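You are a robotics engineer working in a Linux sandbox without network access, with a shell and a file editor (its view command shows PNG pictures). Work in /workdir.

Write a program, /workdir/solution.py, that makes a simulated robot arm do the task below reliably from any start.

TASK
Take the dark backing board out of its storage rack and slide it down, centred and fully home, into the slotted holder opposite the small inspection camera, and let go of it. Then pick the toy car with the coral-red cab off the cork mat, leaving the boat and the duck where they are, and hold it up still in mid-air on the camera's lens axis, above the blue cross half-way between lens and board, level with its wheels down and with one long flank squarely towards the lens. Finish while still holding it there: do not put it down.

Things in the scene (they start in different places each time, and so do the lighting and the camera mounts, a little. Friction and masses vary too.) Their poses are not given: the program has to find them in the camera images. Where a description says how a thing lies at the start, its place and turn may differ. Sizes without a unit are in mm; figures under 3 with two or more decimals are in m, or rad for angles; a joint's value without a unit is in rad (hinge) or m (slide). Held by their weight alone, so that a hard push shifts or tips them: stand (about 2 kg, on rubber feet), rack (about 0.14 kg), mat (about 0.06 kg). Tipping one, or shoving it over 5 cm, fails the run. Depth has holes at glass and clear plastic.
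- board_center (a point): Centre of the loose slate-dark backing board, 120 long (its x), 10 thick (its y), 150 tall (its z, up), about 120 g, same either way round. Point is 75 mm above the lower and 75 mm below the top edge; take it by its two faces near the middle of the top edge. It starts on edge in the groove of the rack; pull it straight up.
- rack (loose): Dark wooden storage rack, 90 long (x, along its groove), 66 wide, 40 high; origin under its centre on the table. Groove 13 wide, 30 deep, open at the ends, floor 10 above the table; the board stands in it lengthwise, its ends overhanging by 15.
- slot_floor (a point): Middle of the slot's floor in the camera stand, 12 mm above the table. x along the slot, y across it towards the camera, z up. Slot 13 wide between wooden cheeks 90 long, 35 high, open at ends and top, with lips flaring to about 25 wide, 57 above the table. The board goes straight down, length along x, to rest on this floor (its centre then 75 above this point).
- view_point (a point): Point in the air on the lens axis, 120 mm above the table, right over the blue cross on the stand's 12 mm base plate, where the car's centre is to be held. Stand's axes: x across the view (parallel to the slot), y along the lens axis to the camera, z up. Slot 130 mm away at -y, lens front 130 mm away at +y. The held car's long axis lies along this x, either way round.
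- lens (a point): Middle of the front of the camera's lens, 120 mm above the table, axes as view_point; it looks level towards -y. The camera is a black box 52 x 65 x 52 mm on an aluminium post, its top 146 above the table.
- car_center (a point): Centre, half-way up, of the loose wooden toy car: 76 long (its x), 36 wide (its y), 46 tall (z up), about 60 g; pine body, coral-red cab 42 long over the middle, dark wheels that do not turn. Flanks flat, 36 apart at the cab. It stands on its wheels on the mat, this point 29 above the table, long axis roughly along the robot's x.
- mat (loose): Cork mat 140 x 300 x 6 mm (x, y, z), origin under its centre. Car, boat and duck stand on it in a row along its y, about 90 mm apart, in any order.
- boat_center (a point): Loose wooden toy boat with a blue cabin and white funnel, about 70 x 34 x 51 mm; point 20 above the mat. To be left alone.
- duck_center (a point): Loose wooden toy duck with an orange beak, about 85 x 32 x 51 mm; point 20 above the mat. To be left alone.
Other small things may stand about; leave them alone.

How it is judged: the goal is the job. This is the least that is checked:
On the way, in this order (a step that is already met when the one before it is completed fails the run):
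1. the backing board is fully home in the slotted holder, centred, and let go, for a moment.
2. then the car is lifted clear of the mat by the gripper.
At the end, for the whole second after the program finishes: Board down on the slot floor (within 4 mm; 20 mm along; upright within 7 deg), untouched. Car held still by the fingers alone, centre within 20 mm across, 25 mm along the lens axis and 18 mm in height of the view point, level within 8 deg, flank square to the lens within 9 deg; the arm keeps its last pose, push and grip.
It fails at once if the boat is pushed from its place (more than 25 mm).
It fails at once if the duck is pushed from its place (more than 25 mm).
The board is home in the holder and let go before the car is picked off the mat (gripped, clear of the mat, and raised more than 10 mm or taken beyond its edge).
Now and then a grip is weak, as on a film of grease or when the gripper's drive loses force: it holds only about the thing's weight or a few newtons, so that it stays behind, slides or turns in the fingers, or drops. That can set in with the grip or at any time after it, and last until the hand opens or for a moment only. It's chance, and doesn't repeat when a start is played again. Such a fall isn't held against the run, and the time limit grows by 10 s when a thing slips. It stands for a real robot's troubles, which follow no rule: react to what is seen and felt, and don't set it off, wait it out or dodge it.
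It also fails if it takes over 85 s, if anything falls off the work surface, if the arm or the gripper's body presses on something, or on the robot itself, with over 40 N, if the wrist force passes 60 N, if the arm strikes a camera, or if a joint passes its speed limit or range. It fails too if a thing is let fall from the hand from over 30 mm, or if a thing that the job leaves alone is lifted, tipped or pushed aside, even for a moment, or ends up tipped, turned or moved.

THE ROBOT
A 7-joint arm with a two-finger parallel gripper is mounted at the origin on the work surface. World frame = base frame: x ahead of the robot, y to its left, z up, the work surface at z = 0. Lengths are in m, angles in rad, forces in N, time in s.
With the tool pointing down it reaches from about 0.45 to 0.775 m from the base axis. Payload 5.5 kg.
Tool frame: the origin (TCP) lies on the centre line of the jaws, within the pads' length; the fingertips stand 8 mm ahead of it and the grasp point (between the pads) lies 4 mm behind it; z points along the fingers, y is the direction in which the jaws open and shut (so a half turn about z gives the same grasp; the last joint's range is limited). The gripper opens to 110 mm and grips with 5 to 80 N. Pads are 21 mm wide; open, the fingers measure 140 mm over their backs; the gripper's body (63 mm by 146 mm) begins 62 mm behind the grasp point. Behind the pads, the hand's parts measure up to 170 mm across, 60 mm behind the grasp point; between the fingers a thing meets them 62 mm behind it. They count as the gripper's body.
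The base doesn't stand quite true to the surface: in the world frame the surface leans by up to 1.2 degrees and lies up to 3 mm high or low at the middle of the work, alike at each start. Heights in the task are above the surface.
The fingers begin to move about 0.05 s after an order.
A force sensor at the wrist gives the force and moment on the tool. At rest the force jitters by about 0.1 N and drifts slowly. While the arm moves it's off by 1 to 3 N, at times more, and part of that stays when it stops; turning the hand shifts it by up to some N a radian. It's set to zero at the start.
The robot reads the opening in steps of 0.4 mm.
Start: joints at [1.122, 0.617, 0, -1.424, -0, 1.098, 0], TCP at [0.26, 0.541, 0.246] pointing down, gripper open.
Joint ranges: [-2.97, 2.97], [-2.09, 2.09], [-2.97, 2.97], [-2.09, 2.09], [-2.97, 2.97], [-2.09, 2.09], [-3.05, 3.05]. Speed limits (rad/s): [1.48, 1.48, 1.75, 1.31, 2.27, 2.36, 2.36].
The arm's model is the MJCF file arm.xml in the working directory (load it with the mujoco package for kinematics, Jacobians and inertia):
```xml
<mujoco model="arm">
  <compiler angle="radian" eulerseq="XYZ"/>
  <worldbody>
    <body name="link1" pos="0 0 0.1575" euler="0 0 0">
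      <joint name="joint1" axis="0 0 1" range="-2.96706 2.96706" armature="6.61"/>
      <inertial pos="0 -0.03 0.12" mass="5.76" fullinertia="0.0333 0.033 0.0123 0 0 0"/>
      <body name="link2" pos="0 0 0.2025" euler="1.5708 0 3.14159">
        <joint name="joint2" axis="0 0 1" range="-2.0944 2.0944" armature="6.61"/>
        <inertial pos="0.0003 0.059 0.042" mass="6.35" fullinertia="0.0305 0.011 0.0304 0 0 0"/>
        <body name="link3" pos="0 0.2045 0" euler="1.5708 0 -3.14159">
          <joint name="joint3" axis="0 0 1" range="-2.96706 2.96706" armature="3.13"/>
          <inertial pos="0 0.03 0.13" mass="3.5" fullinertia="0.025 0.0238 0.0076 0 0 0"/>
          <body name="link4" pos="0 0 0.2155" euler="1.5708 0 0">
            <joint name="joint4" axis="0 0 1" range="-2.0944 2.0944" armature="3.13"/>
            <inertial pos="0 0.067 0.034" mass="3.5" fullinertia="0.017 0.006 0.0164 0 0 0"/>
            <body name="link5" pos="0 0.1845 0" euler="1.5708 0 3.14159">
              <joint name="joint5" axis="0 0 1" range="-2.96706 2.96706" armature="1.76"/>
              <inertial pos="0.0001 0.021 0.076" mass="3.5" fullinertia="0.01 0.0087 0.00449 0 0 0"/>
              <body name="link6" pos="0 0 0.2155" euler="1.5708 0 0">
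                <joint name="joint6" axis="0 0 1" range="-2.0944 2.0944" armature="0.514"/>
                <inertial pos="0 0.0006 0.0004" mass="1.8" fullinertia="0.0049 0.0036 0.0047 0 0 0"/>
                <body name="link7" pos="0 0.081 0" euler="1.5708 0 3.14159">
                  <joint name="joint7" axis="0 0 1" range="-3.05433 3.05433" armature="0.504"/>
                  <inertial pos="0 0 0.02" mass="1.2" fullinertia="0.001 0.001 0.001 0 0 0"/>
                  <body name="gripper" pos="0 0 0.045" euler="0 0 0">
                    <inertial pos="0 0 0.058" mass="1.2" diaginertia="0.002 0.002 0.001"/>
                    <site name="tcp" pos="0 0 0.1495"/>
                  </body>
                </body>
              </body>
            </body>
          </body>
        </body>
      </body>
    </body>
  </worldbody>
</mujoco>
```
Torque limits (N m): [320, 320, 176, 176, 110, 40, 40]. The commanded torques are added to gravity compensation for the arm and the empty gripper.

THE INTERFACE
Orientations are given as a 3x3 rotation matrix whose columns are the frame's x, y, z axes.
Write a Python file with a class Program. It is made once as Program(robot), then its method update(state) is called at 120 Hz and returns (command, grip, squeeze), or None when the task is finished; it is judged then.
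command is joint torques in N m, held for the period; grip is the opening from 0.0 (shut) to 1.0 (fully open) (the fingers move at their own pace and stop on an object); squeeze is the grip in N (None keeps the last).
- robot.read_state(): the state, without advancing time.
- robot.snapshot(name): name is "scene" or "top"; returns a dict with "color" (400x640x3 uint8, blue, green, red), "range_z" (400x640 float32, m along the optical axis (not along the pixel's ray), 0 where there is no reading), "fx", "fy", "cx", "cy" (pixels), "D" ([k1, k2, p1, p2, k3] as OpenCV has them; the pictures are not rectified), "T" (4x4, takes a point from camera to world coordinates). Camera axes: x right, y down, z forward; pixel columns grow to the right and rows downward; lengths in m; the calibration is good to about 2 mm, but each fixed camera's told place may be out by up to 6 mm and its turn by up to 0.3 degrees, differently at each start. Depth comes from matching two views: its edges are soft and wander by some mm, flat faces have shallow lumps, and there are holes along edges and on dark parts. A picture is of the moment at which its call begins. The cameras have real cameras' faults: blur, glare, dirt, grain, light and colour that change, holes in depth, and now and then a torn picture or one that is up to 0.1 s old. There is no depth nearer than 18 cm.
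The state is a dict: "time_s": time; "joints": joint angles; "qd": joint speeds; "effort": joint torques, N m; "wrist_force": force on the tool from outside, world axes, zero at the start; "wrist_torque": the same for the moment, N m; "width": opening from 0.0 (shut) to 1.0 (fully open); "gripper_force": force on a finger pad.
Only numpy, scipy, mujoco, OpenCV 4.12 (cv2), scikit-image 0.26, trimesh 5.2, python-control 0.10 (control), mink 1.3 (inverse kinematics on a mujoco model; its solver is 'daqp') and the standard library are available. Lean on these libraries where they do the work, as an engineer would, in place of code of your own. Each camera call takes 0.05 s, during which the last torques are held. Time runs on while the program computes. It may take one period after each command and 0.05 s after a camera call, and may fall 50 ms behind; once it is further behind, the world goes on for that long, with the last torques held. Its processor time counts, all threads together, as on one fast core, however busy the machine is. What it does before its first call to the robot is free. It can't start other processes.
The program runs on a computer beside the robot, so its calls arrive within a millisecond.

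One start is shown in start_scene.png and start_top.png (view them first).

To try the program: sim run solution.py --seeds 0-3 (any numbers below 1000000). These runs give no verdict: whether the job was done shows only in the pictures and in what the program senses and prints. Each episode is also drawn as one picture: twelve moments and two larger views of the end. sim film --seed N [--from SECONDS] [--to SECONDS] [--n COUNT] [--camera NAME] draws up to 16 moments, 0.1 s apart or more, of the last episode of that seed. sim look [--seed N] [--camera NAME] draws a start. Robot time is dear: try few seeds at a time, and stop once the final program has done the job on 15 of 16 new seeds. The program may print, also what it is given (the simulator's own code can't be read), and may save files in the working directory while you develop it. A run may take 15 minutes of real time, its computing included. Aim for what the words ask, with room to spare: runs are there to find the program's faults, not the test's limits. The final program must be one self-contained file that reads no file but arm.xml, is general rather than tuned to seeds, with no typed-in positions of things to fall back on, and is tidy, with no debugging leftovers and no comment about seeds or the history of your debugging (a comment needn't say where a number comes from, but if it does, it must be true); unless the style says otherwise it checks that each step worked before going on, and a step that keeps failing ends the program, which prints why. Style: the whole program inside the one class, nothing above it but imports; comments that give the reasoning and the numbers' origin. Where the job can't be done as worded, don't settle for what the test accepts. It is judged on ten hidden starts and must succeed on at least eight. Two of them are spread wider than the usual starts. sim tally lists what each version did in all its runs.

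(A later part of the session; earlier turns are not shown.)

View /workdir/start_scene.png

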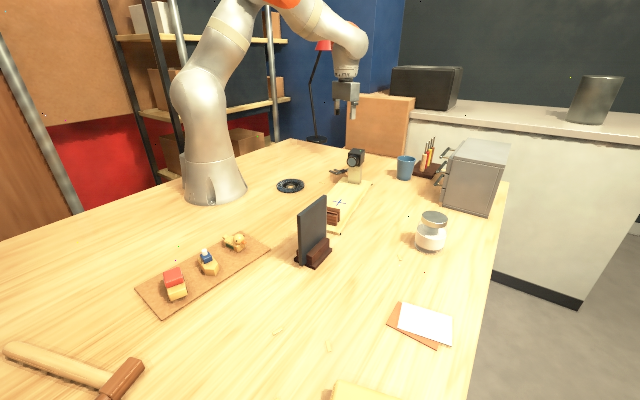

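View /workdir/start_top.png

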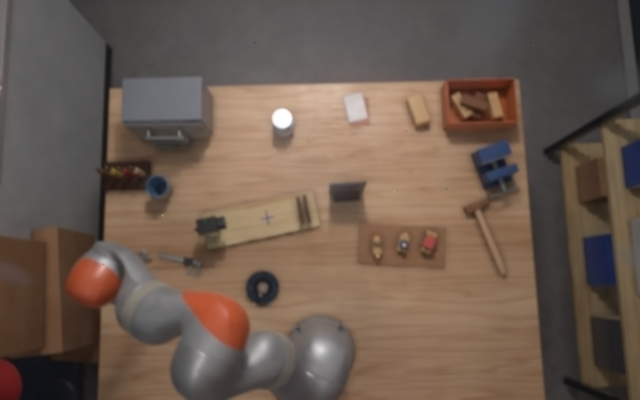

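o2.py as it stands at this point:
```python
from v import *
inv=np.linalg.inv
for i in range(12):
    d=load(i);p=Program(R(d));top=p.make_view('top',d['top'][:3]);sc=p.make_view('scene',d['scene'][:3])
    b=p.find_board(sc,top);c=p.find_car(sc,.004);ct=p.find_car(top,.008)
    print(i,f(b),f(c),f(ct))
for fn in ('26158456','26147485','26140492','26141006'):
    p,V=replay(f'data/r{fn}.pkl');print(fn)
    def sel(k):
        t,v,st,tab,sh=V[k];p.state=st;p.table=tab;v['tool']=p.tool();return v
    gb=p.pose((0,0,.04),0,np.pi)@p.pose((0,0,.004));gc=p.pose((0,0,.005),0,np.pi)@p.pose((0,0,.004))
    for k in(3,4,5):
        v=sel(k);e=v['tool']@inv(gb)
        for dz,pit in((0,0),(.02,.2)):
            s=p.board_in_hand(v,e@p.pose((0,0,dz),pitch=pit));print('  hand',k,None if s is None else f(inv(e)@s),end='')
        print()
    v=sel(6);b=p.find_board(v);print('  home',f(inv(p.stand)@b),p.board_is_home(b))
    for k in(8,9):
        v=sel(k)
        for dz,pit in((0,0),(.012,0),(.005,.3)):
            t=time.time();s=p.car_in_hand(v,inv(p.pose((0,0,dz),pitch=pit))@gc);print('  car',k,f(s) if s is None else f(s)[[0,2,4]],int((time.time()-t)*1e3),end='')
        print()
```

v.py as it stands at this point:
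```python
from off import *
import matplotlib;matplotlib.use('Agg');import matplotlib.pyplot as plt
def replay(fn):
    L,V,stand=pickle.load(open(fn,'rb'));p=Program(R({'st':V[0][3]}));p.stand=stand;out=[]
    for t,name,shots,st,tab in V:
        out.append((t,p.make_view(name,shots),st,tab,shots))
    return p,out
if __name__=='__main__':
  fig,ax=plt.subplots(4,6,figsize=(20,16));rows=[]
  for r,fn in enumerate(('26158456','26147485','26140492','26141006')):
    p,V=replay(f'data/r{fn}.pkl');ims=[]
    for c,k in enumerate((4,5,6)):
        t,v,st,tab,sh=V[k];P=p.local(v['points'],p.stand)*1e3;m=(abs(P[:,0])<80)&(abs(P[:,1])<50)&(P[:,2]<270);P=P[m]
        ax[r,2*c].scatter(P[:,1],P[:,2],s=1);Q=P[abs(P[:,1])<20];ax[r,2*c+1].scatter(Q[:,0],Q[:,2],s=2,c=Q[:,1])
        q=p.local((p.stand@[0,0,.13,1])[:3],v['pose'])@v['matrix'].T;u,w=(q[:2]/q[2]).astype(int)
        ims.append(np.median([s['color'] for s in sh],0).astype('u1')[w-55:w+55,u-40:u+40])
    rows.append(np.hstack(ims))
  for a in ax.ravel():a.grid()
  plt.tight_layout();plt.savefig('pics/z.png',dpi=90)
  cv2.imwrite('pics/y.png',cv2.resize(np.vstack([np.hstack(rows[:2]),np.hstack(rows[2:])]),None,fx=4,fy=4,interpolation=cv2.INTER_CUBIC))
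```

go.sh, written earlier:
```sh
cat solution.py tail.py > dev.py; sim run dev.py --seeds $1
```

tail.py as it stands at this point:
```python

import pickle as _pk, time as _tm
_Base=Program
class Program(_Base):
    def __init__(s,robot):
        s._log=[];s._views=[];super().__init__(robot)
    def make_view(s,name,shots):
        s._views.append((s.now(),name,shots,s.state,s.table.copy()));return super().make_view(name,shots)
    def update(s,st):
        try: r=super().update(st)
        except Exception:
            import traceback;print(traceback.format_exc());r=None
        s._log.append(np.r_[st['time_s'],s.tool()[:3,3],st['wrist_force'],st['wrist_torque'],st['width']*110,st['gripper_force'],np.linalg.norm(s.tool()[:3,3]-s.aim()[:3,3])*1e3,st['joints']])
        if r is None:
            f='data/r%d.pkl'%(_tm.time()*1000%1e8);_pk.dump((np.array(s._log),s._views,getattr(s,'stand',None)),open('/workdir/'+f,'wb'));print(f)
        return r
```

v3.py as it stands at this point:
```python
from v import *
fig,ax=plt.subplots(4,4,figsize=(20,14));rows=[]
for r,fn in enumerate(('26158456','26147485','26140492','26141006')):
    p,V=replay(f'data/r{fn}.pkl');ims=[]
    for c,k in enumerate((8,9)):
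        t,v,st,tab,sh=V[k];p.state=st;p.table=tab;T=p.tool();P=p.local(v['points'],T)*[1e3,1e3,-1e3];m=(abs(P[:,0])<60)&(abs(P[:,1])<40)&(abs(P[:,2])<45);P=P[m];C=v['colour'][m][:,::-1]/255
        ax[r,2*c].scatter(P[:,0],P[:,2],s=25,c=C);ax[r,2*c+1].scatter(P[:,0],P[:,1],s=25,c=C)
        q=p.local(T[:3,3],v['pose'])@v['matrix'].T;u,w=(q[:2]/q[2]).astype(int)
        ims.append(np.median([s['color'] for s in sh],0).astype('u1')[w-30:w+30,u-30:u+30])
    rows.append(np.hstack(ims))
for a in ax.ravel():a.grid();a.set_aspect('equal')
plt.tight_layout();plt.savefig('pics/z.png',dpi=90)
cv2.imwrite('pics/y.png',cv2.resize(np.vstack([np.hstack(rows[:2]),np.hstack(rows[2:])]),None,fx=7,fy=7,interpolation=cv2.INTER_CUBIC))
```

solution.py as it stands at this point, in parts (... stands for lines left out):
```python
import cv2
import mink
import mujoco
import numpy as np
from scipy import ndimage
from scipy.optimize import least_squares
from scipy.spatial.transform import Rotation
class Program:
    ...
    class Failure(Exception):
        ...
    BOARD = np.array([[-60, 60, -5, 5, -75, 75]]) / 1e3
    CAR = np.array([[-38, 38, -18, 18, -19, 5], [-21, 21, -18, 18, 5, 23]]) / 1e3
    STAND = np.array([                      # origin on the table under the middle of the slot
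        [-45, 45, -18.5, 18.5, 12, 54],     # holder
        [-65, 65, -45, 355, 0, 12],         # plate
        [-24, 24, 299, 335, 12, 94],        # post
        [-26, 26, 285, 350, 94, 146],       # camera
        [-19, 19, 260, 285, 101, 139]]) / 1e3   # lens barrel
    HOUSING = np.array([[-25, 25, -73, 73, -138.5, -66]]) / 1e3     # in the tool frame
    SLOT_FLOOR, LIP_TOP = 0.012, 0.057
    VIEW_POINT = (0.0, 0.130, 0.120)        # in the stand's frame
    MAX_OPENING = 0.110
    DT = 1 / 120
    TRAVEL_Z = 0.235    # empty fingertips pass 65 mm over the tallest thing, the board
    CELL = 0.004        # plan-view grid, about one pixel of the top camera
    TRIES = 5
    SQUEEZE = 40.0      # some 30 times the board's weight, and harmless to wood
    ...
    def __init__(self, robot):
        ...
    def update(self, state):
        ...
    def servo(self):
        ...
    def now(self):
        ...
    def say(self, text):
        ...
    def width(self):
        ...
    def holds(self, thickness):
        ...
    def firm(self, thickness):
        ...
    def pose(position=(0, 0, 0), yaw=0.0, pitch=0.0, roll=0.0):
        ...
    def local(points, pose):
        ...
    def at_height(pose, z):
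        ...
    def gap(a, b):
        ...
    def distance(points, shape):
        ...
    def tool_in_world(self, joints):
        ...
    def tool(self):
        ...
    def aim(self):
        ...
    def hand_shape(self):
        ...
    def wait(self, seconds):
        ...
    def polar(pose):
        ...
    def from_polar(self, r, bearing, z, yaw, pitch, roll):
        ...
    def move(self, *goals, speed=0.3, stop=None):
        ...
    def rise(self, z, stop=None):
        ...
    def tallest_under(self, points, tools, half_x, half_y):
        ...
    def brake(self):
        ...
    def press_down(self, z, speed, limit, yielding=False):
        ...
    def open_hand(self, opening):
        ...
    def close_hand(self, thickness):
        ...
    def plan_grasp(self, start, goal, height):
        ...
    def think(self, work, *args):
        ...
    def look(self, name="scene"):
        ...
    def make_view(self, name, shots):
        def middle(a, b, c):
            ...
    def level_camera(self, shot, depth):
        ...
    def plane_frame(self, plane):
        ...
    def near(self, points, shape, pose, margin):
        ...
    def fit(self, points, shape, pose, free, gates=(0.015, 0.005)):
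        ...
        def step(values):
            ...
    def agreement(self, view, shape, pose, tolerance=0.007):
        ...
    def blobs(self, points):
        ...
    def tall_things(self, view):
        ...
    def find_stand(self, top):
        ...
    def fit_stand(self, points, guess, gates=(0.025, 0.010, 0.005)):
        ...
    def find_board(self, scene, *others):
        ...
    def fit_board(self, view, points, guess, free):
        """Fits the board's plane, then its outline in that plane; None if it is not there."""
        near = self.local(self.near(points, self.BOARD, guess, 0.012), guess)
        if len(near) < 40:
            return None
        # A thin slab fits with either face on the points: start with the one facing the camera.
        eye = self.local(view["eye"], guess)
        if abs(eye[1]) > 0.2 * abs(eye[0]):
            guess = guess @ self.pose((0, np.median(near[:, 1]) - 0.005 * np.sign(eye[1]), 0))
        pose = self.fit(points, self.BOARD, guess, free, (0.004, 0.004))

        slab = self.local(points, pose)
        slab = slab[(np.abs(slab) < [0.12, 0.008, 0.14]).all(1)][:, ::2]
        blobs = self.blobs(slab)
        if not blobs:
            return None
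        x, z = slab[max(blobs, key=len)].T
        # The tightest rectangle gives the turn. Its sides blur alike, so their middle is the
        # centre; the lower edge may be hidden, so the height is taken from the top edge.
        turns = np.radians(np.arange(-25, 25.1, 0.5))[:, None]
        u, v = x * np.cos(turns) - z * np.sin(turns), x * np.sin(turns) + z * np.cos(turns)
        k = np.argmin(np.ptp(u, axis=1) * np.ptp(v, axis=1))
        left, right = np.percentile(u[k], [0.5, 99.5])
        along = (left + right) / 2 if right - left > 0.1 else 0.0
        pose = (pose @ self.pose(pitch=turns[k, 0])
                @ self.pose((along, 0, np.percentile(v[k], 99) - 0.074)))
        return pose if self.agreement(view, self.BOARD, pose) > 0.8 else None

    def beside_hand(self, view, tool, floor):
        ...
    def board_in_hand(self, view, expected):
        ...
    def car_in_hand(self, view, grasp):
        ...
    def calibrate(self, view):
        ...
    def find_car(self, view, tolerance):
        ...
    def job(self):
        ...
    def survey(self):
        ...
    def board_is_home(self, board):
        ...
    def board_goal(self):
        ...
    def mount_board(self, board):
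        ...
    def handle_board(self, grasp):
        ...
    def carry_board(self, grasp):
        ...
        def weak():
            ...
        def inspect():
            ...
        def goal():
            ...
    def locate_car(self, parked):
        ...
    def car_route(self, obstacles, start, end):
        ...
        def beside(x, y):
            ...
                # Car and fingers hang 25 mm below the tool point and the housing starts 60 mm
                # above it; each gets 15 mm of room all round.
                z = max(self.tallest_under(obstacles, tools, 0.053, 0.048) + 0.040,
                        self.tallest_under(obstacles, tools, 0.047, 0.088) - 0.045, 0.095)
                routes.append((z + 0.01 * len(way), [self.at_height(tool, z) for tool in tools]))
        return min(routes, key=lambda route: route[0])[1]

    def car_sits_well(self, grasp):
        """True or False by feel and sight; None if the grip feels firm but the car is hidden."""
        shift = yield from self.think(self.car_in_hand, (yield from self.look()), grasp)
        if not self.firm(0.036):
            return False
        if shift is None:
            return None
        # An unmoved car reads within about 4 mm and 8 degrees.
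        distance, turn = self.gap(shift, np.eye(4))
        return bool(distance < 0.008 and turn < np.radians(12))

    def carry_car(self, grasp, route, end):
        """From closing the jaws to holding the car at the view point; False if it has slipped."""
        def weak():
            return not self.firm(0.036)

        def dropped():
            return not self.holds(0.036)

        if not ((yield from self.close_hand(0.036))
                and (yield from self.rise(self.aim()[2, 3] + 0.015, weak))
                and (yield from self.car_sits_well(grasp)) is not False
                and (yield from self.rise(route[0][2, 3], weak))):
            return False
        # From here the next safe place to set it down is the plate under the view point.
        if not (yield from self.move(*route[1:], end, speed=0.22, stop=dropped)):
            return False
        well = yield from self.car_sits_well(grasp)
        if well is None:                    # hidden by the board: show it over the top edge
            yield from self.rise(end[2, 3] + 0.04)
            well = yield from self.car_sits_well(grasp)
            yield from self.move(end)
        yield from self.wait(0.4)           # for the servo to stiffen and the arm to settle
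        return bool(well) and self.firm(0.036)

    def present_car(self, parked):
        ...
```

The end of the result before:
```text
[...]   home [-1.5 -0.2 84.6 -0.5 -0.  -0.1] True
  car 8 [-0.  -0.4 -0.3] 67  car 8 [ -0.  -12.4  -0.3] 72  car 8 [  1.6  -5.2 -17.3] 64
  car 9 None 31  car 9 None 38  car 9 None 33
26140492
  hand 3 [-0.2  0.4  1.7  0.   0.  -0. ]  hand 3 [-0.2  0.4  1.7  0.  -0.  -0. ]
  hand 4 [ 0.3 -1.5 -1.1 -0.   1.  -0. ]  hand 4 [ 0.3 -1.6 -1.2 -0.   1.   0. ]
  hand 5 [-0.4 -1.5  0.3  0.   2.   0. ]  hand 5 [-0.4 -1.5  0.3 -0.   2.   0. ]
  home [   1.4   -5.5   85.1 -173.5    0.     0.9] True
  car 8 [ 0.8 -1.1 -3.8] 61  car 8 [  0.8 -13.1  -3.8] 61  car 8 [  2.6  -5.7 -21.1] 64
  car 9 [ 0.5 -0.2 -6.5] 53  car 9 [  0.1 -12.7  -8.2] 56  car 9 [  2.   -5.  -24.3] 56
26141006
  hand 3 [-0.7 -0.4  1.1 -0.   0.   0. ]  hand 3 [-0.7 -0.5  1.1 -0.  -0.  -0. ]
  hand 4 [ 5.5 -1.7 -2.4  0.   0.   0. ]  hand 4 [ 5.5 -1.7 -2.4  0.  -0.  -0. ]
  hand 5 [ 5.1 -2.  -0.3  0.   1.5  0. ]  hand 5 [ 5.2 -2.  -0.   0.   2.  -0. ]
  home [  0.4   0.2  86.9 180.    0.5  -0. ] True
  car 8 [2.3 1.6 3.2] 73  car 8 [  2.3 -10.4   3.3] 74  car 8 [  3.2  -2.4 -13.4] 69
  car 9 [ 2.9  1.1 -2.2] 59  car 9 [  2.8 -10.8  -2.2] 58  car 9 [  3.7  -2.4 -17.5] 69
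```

```bash
cd /workdir; cat > ed.py <<'E'
s=open('solution.py').read()
def rep(a,b):
    global s
    assert s.count(a)==1,(s.count(a),a)
    s=s.replace(a,b)
def between(a,b,new):
    global s
    i=s.index(a);j=s.index(b,i) if b else len(s)
    s=s[:i]+new+s[j:]
def save(): open('solution.py','w').write(s)
E
python - <<'E'
from ed import *
between("        # A thin slab fits with either","        slab = self.local(points, pose)",'''        # A thin slab would fit with either face on the points, so unless it is seen edge-on
        # its far face is moved out of the way.
        eye, shape = self.local(view["eye"], guess), self.BOARD.copy()
        if abs(eye[1]) > 0.2 * abs(eye[0]):
            shape[0, 2 if eye[1] > 0 else 3] *= 8
            guess = guess @ self.pose((0, np.median(near[:, 1]) - 0.005 * np.sign(eye[1]), 0))
        pose = self.fit(points, shape, guess, free, (0.006, 0.004))

''')
between("        along = (left + right) / 2 if","        return pose if self.agreement",'''        along = (left + right) / 2
        if abs(eye[1]) < 0.45 * abs(eye[0]) or right - left < 0.1:     # the far end is not seen well
            along = right - 0.060 if eye[0] > 0 else left + 0.060
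        pose = (pose @ self.pose(pitch=turns[k, 0])
                @ self.pose((along, 0, np.percentile(v[k], 99) - 0.075)))
''')
rep("def car_sits_well(self, grasp):","def car_sits_well(self, grasp, degrees):")
rep("turn < np.radians(12))","turn < np.radians(degrees))")
rep("(yield from self.car_sits_well(grasp)) is not False","(yield from self.car_sits_well(grasp, 20)) is not False")
between("        well = yield from self.car_sits_well(grasp)\n        if well is None","        yield from self.wait(0.4) ",'''        well = yield from self.car_sits_well(grasp, 9)
        if not well and self.firm(0.036):   # the board may hide it: look again above its top edge
            yield from self.rise(end[2, 3] + 0.04)
            well = yield from self.car_sits_well(grasp, 10)
            yield from self.move(end)
''')
save()
t=open('tail.py').read()
t=t.replace("    def update(s,st):",'''    def _f(s,p): return None if p is None else np.r_[p[:3,3]*1e3,Rotation.from_matrix(p[:3,:3]).as_euler('ZYX',degrees=True)].round(1).tolist()
    def board_in_hand(s,v,e):
        r=super().board_in_hand(v,e);s.say(f'  board in hand {None if r is None else s._f(np.linalg.inv(e)@r)} z {e[2,3]-.075:.3f}');return r
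    def car_in_hand(s,v,g):
        r=super().car_in_hand(v,g);s.say(f'  car in hand {s._f(r)}');return r
    def find_car(s,v,t):
        r=super().find_car(v,t);s.say(f'  car {s._f(r)}');return r
    def car_route(s,*a):
        r=super().car_route(*a);s.say(f'  route {len(r)} z {r[0][2,3]:.3f}');return r
    def board_is_home(s,b):
        s.say(f'  in stand {s._f(np.linalg.inv(s.stand)@b)}');return super().board_is_home(b)
    def update(s,st):''')
open('tail.py','w').write(t)
E
OMP_NUM_THREADS=1 python o2.py | grep -v "car" | cut -c1-60; sh go.sh 4-7
```

```text
0 [ 578.5 -142.7   85.9  107.4   -0.5   -0.1] [ 405.4 -418.1
1 [ 592.  -299.2   85.6   82.5    0.    -0.1] [ 410.2 -215.9
2 [ 575.2 -222.7   85.5   70.9   -0.5    0.1] [434.8 -68.5  
3 [ 615.5 -183.8   85.6   59.8    0.     0.3] [ 432.7 -198.4
4 [ 625.2 -223.9   85.4   96.8    0.    -0.3] [ 450.5 -164. 
5 [ 651.5 -249.3   85.2   80.8   -0.    -0.6] [ 426.8 -306.7
6 [609.1 -78.   84.9  71.6   0.5  -0. ] [ 380.  -247.4   28.
7 [562.3 -58.4  85.6 100.7   1.   -0.7] [ 417.  -113.3   27.
8 [ 670.6 -237.5   84.8   58.6    0.    -0.2] [ 527.8 -330. 
9 [589.4 -78.2  85.2  89.1   0.5   0.1] [ 469.2 -292.1   28.
10 [ 644.7 -147.2   86.1  108.1   -1.5    0.3] [ 488.5 -399.
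11 [ 590.9 -228.6   85.8   52.7    0.     0. ] [ 430.2 -136.
26158456
  hand 3 [ 1.5  0.5 -0.1 -0.   0.  -0. ]  hand 3 [ 1.5  0.3 
  hand 4 [ 4.2 -0.1 -0.4 -0.   0.   0. ]  hand 4 [ 4.2 -0.1 
  hand 5 [ 3.2  0.2  0.3  0.  -0.5 -0. ]  hand 5 [ 3.2  0.2 
  home [  -1.9    0.3   87.3 -179.7   -0.    -0. ] True
26147485
  hand 3 [ 0.2  0.  -0.2 -0.   0.   0. ]  hand 3 [ 0.2  0.  
  hand 4 [-4.2 -1.4 -1.5 -0.   0.   0. ]  hand 4 [-4.1 -1.4 
  hand 5 [-4.9 -0.3 -1.2  0.  -0.5 -0. ]  hand 5 [-4.9 -0.3 
  home [-1.5 -0.2 83.6 -0.5 -0.  -0.1] True
26140492
  hand 3 [-0.2  0.4  0.7  0.   0.  -0. ]  hand 3 [-0.2  0.4 
  hand 4 [ 0.3 -1.5 -2.1 -0.   1.  -0. ]  hand 4 [ 0.3 -1.6 
  hand 5 [-0.4 -1.5 -0.7  0.   2.   0. ]  hand 5 [-0.4 -1.5 
  home [  1.5   0.3  84.3 179.3   0.4  -0.8] True
26141006
  hand 3 [-0.7 -0.4  0.1 -0.   0.   0. ]  hand 3 [-0.7 -0.5 
  hand 4 [ 5.5 -1.7 -3.4  0.   0.   0. ]  hand 4 [ 5.5 -1.8 
  hand 5 [ 5.1 -2.  -1.3  0.   1.5  0. ]  hand 5 [ 5.1 -2.  
  home [  0.4   0.2  85.9 180.    0.5  -0. ] True
seed 4: ran (27.49 s, 0.12 s of it while the program computed)
  peaks (forces smoothed over 0.04 s; joint_speed as a share of its limit): {'wrist_N': 6.29, 'joint_speed': 0.74}
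  printed:
      7.4 s    board in hand [0.4, 0.1, -0.2, 0.0, 0.0, -0.0] z 0.030
      9.7 s    board in hand [1.9, 1.4, -2.3, -0.0, -0.5, 0.0] z 0.049
     10.6 s    board in hand [2.1, 1.6, -1.1, 0.0, -1.5, -0.0] z 0.049
     12.1 s    board in hand [2.3, 2.5, -2.5, 0.0, -1.0, -0.0] z 0.066
     15.2 s    board in hand [3.6, 1.7, -0.7, 0.0, 0.0, 0.0] z 0.012
     15.2 s    in stand [-0.9, 0.7, 86.1, 180.0, 0.1, -0.0]
     16.7 s    in stand [-0.6, 0.7, 84.2, 179.9, 0.5, -0.2]
     16.7 s  the board is home and let go
     17.1 s    car [451.7, -163.9, 28.9, 5.8, 0.0, 0.0]
     17.1 s    route 4 z 0.149
     21.6 s    car in hand [-0.2, -0.0, -1.5, -0.0, -2.6, -0.0]
     25.8 s    car in hand [-1.7, 0.0, -2.5, 0.0, -1.6, -0.0]
     26.2 s  holding the car at the view point
    data/r26618076.pkl
seed 5: ran (28.49 s, 0.07 s of it while the program computed)
  peaks (forces smoothed over 0.04 s; joint_speed as a share of its limit): {'wrist_N': 5.25, 'joint_speed': 0.69}
  printed:
      7.4 s    board in hand [-0.3, -0.1, -0.4, 0.0, 0.0, 0.0] z 0.030
      9.8 s    board in hand [0.9, 1.4, -0.9, -0.0, -0.5, 0.0] z 0.066
     11.3 s    board in hand [2.0, 2.9, -2.4, -0.0, -1.5, 0.0] z 0.066
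     12.4 s    board in hand [2.5, 3.7, -3.1, 0.0, -2.5, 0.0] z 0.066
     15.5 s    board in hand [4.7, 3.3, -4.3, 0.0, -0.5, -0.0] z 0.012
     15.5 s    in stand [-2.0, 0.3, 83.1, -180.0, -0.5, -0.0]
     17.0 s    in stand [-1.7, 0.3, 82.4, 179.8, 0.0, 0.4]
     17.0 s  the board is home and let go
     17.4 s    car [426.8, -306.8, 28.4, 10.4, 0.0, 0.0]
     17.4 s    route 4 z 0.095
     22.2 s    car in hand [-0.0, 0.0, -0.4, 0.0, 0.4, -0.0]
     26.8 s    car in hand [-1.6, 0.0, -0.4, 0.0, 0.6, 0.0]
     27.2 s  holding the car at the view point
    data/r26620955.pkl
seed 6: ran (26.8 s, 0.13 s of it while the program computed)
  peaks (forces smoothed over 0.04 s; joint_speed as a share of its limit): {'wrist_N': 5.76, 'joint_speed': 0.71}
  printed:
      7.1 s    board in hand [-0.7, -0.7, -0.6, 0.0, -0.5, -0.0] z 0.030
      9.7 s    board in hand [7.6, -2.2, -1.4, -0.0, -0.5, -0.0] z 0.049
     11.2 s    board in hand [7.0, -2.5, -3.6, 0.0, 0.0, 0.0] z 0.066
     14.3 s    board in hand [7.3, -2.5, -0.1, -0.0, 0.0, -0.0] z 0.012
     14.3 s    in stand [0.7, 0.1, 87.2, -0.0, -0.1, 0.0]
     15.8 s    in stand [0.1, 0.1, 86.0, -179.8, 0.5, 0.3]
     15.8 s  the board is home and let go
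     16.2 s    car [379.8, -247.3, 28.5, -12.7, 0.0, 0.0]
     16.2 s    route 4 z 0.095
     20.9 s    car in hand [0.6, 0.0, -1.3, 0.0, -4.2, -0.0]
     25.1 s    car in hand [-1.4, -0.0, -0.6, 0.0, 0.1, 0.0]
     25.5 s  holding the car at the view point
    data/r26615515.pkl
seed 7: ran (25.68 s, 0.07 s of it while the program computed)
  peaks (forces smoothed over 0.04 s; joint_speed as a share of its limit): {'wrist_N': 6.44, 'joint_speed': 0.72}
  printed:
      7.0 s    board in hand [-0.0, -1.0, 0.3, 0.0, -1.0, 0.0] z 0.031
      9.2 s    board in hand [-2.6, 0.9, -4.1, 0.0, -0.5, -0.0] z 0.049
     10.7 s    board in hand [-1.8, 1.6, -6.6, 0.0, 1.0, 0.0] z 0.066
     10.7 s  the grip on the board is weak or has slipped; setting it down
     13.5 s    board in hand [-2.5, 0.6, -5.8, -0.0, 0.5, -0.0] z 0.013
     13.5 s    in stand [2.9, -0.8, 82.0, 180.0, 0.6, -0.0]
     15.0 s    in stand [2.4, -0.9, 84.3, 179.6, -0.0, -1.0]
     15.0 s  the board is home and let go
     15.3 s    car [417.0, -113.6, 28.2, -0.0, 0.0, 0.0]
     15.3 s    route 4 z 0.095
     19.9 s    car in hand [-0.1, 0.0, -0.9, -0.0, -0.5, -0.0]
     24.0 s    car in hand [-0.5, 0.0, -1.9, 0.0, -2.4, 0.0]
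     24.4 s  holding the car at the view point
    data/r26614546.pkl
seed 4 drawn, picture: /workdir/pics/film_21_4.png
seed 5 drawn, picture: /workdir/pics/film_21_5.png
seed 6 drawn, picture: /workdir/pics/film_21_6.png
seed 7 drawn, picture: /workdir/pics/film_21_7.png
4 run
```

```bash
cd /workdir; cat > v4.py <<'E'
from v import *
ims=[]
for fn in sys.argv[1:]:
    p,V=replay(fn)
    k=max(i for i,x in enumerate(V) if x[2]['width']>.3 and x[2]['width']<.45 and i<12 )
    t,v,st,tab,sh=V[k];col=np.median([s['color'] for s in sh],0).astype('u1')
    row=[]
    for y in(-.005,-.0185):
        x,z=np.meshgrid(np.arange(-.09,.09,.0005),np.arange(.18,0,-.0005));P=np.dstack([x,x*0+y,z])@p.stand[:3,:3].T+p.stand[:3,3]
        q=p.local(P,v['pose'])@v['matrix'].T;im=cv2.remap(col,(q[...,0]/q[...,2]).astype('f4'),(q[...,1]/q[...,2]).astype('f4'),cv2.INTER_CUBIC)
        if y>-.01: cv2.rectangle(im,(60,36),(300,336),(0,255,0),1)
        else: cv2.rectangle(im,(90,266),(270,336),(0,255,0),1)
        row.append(im)
    ims.append(np.vstack(row))
cv2.imwrite('pics/y.png',np.hstack(ims))
E
python v4.py data/r26618076.pkl data/r26620955.pkl data/r26615515.pkl data/r26614546.pkl
```

View /workdir/pics/y.png

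View /workdir/pics/film_21_4.png

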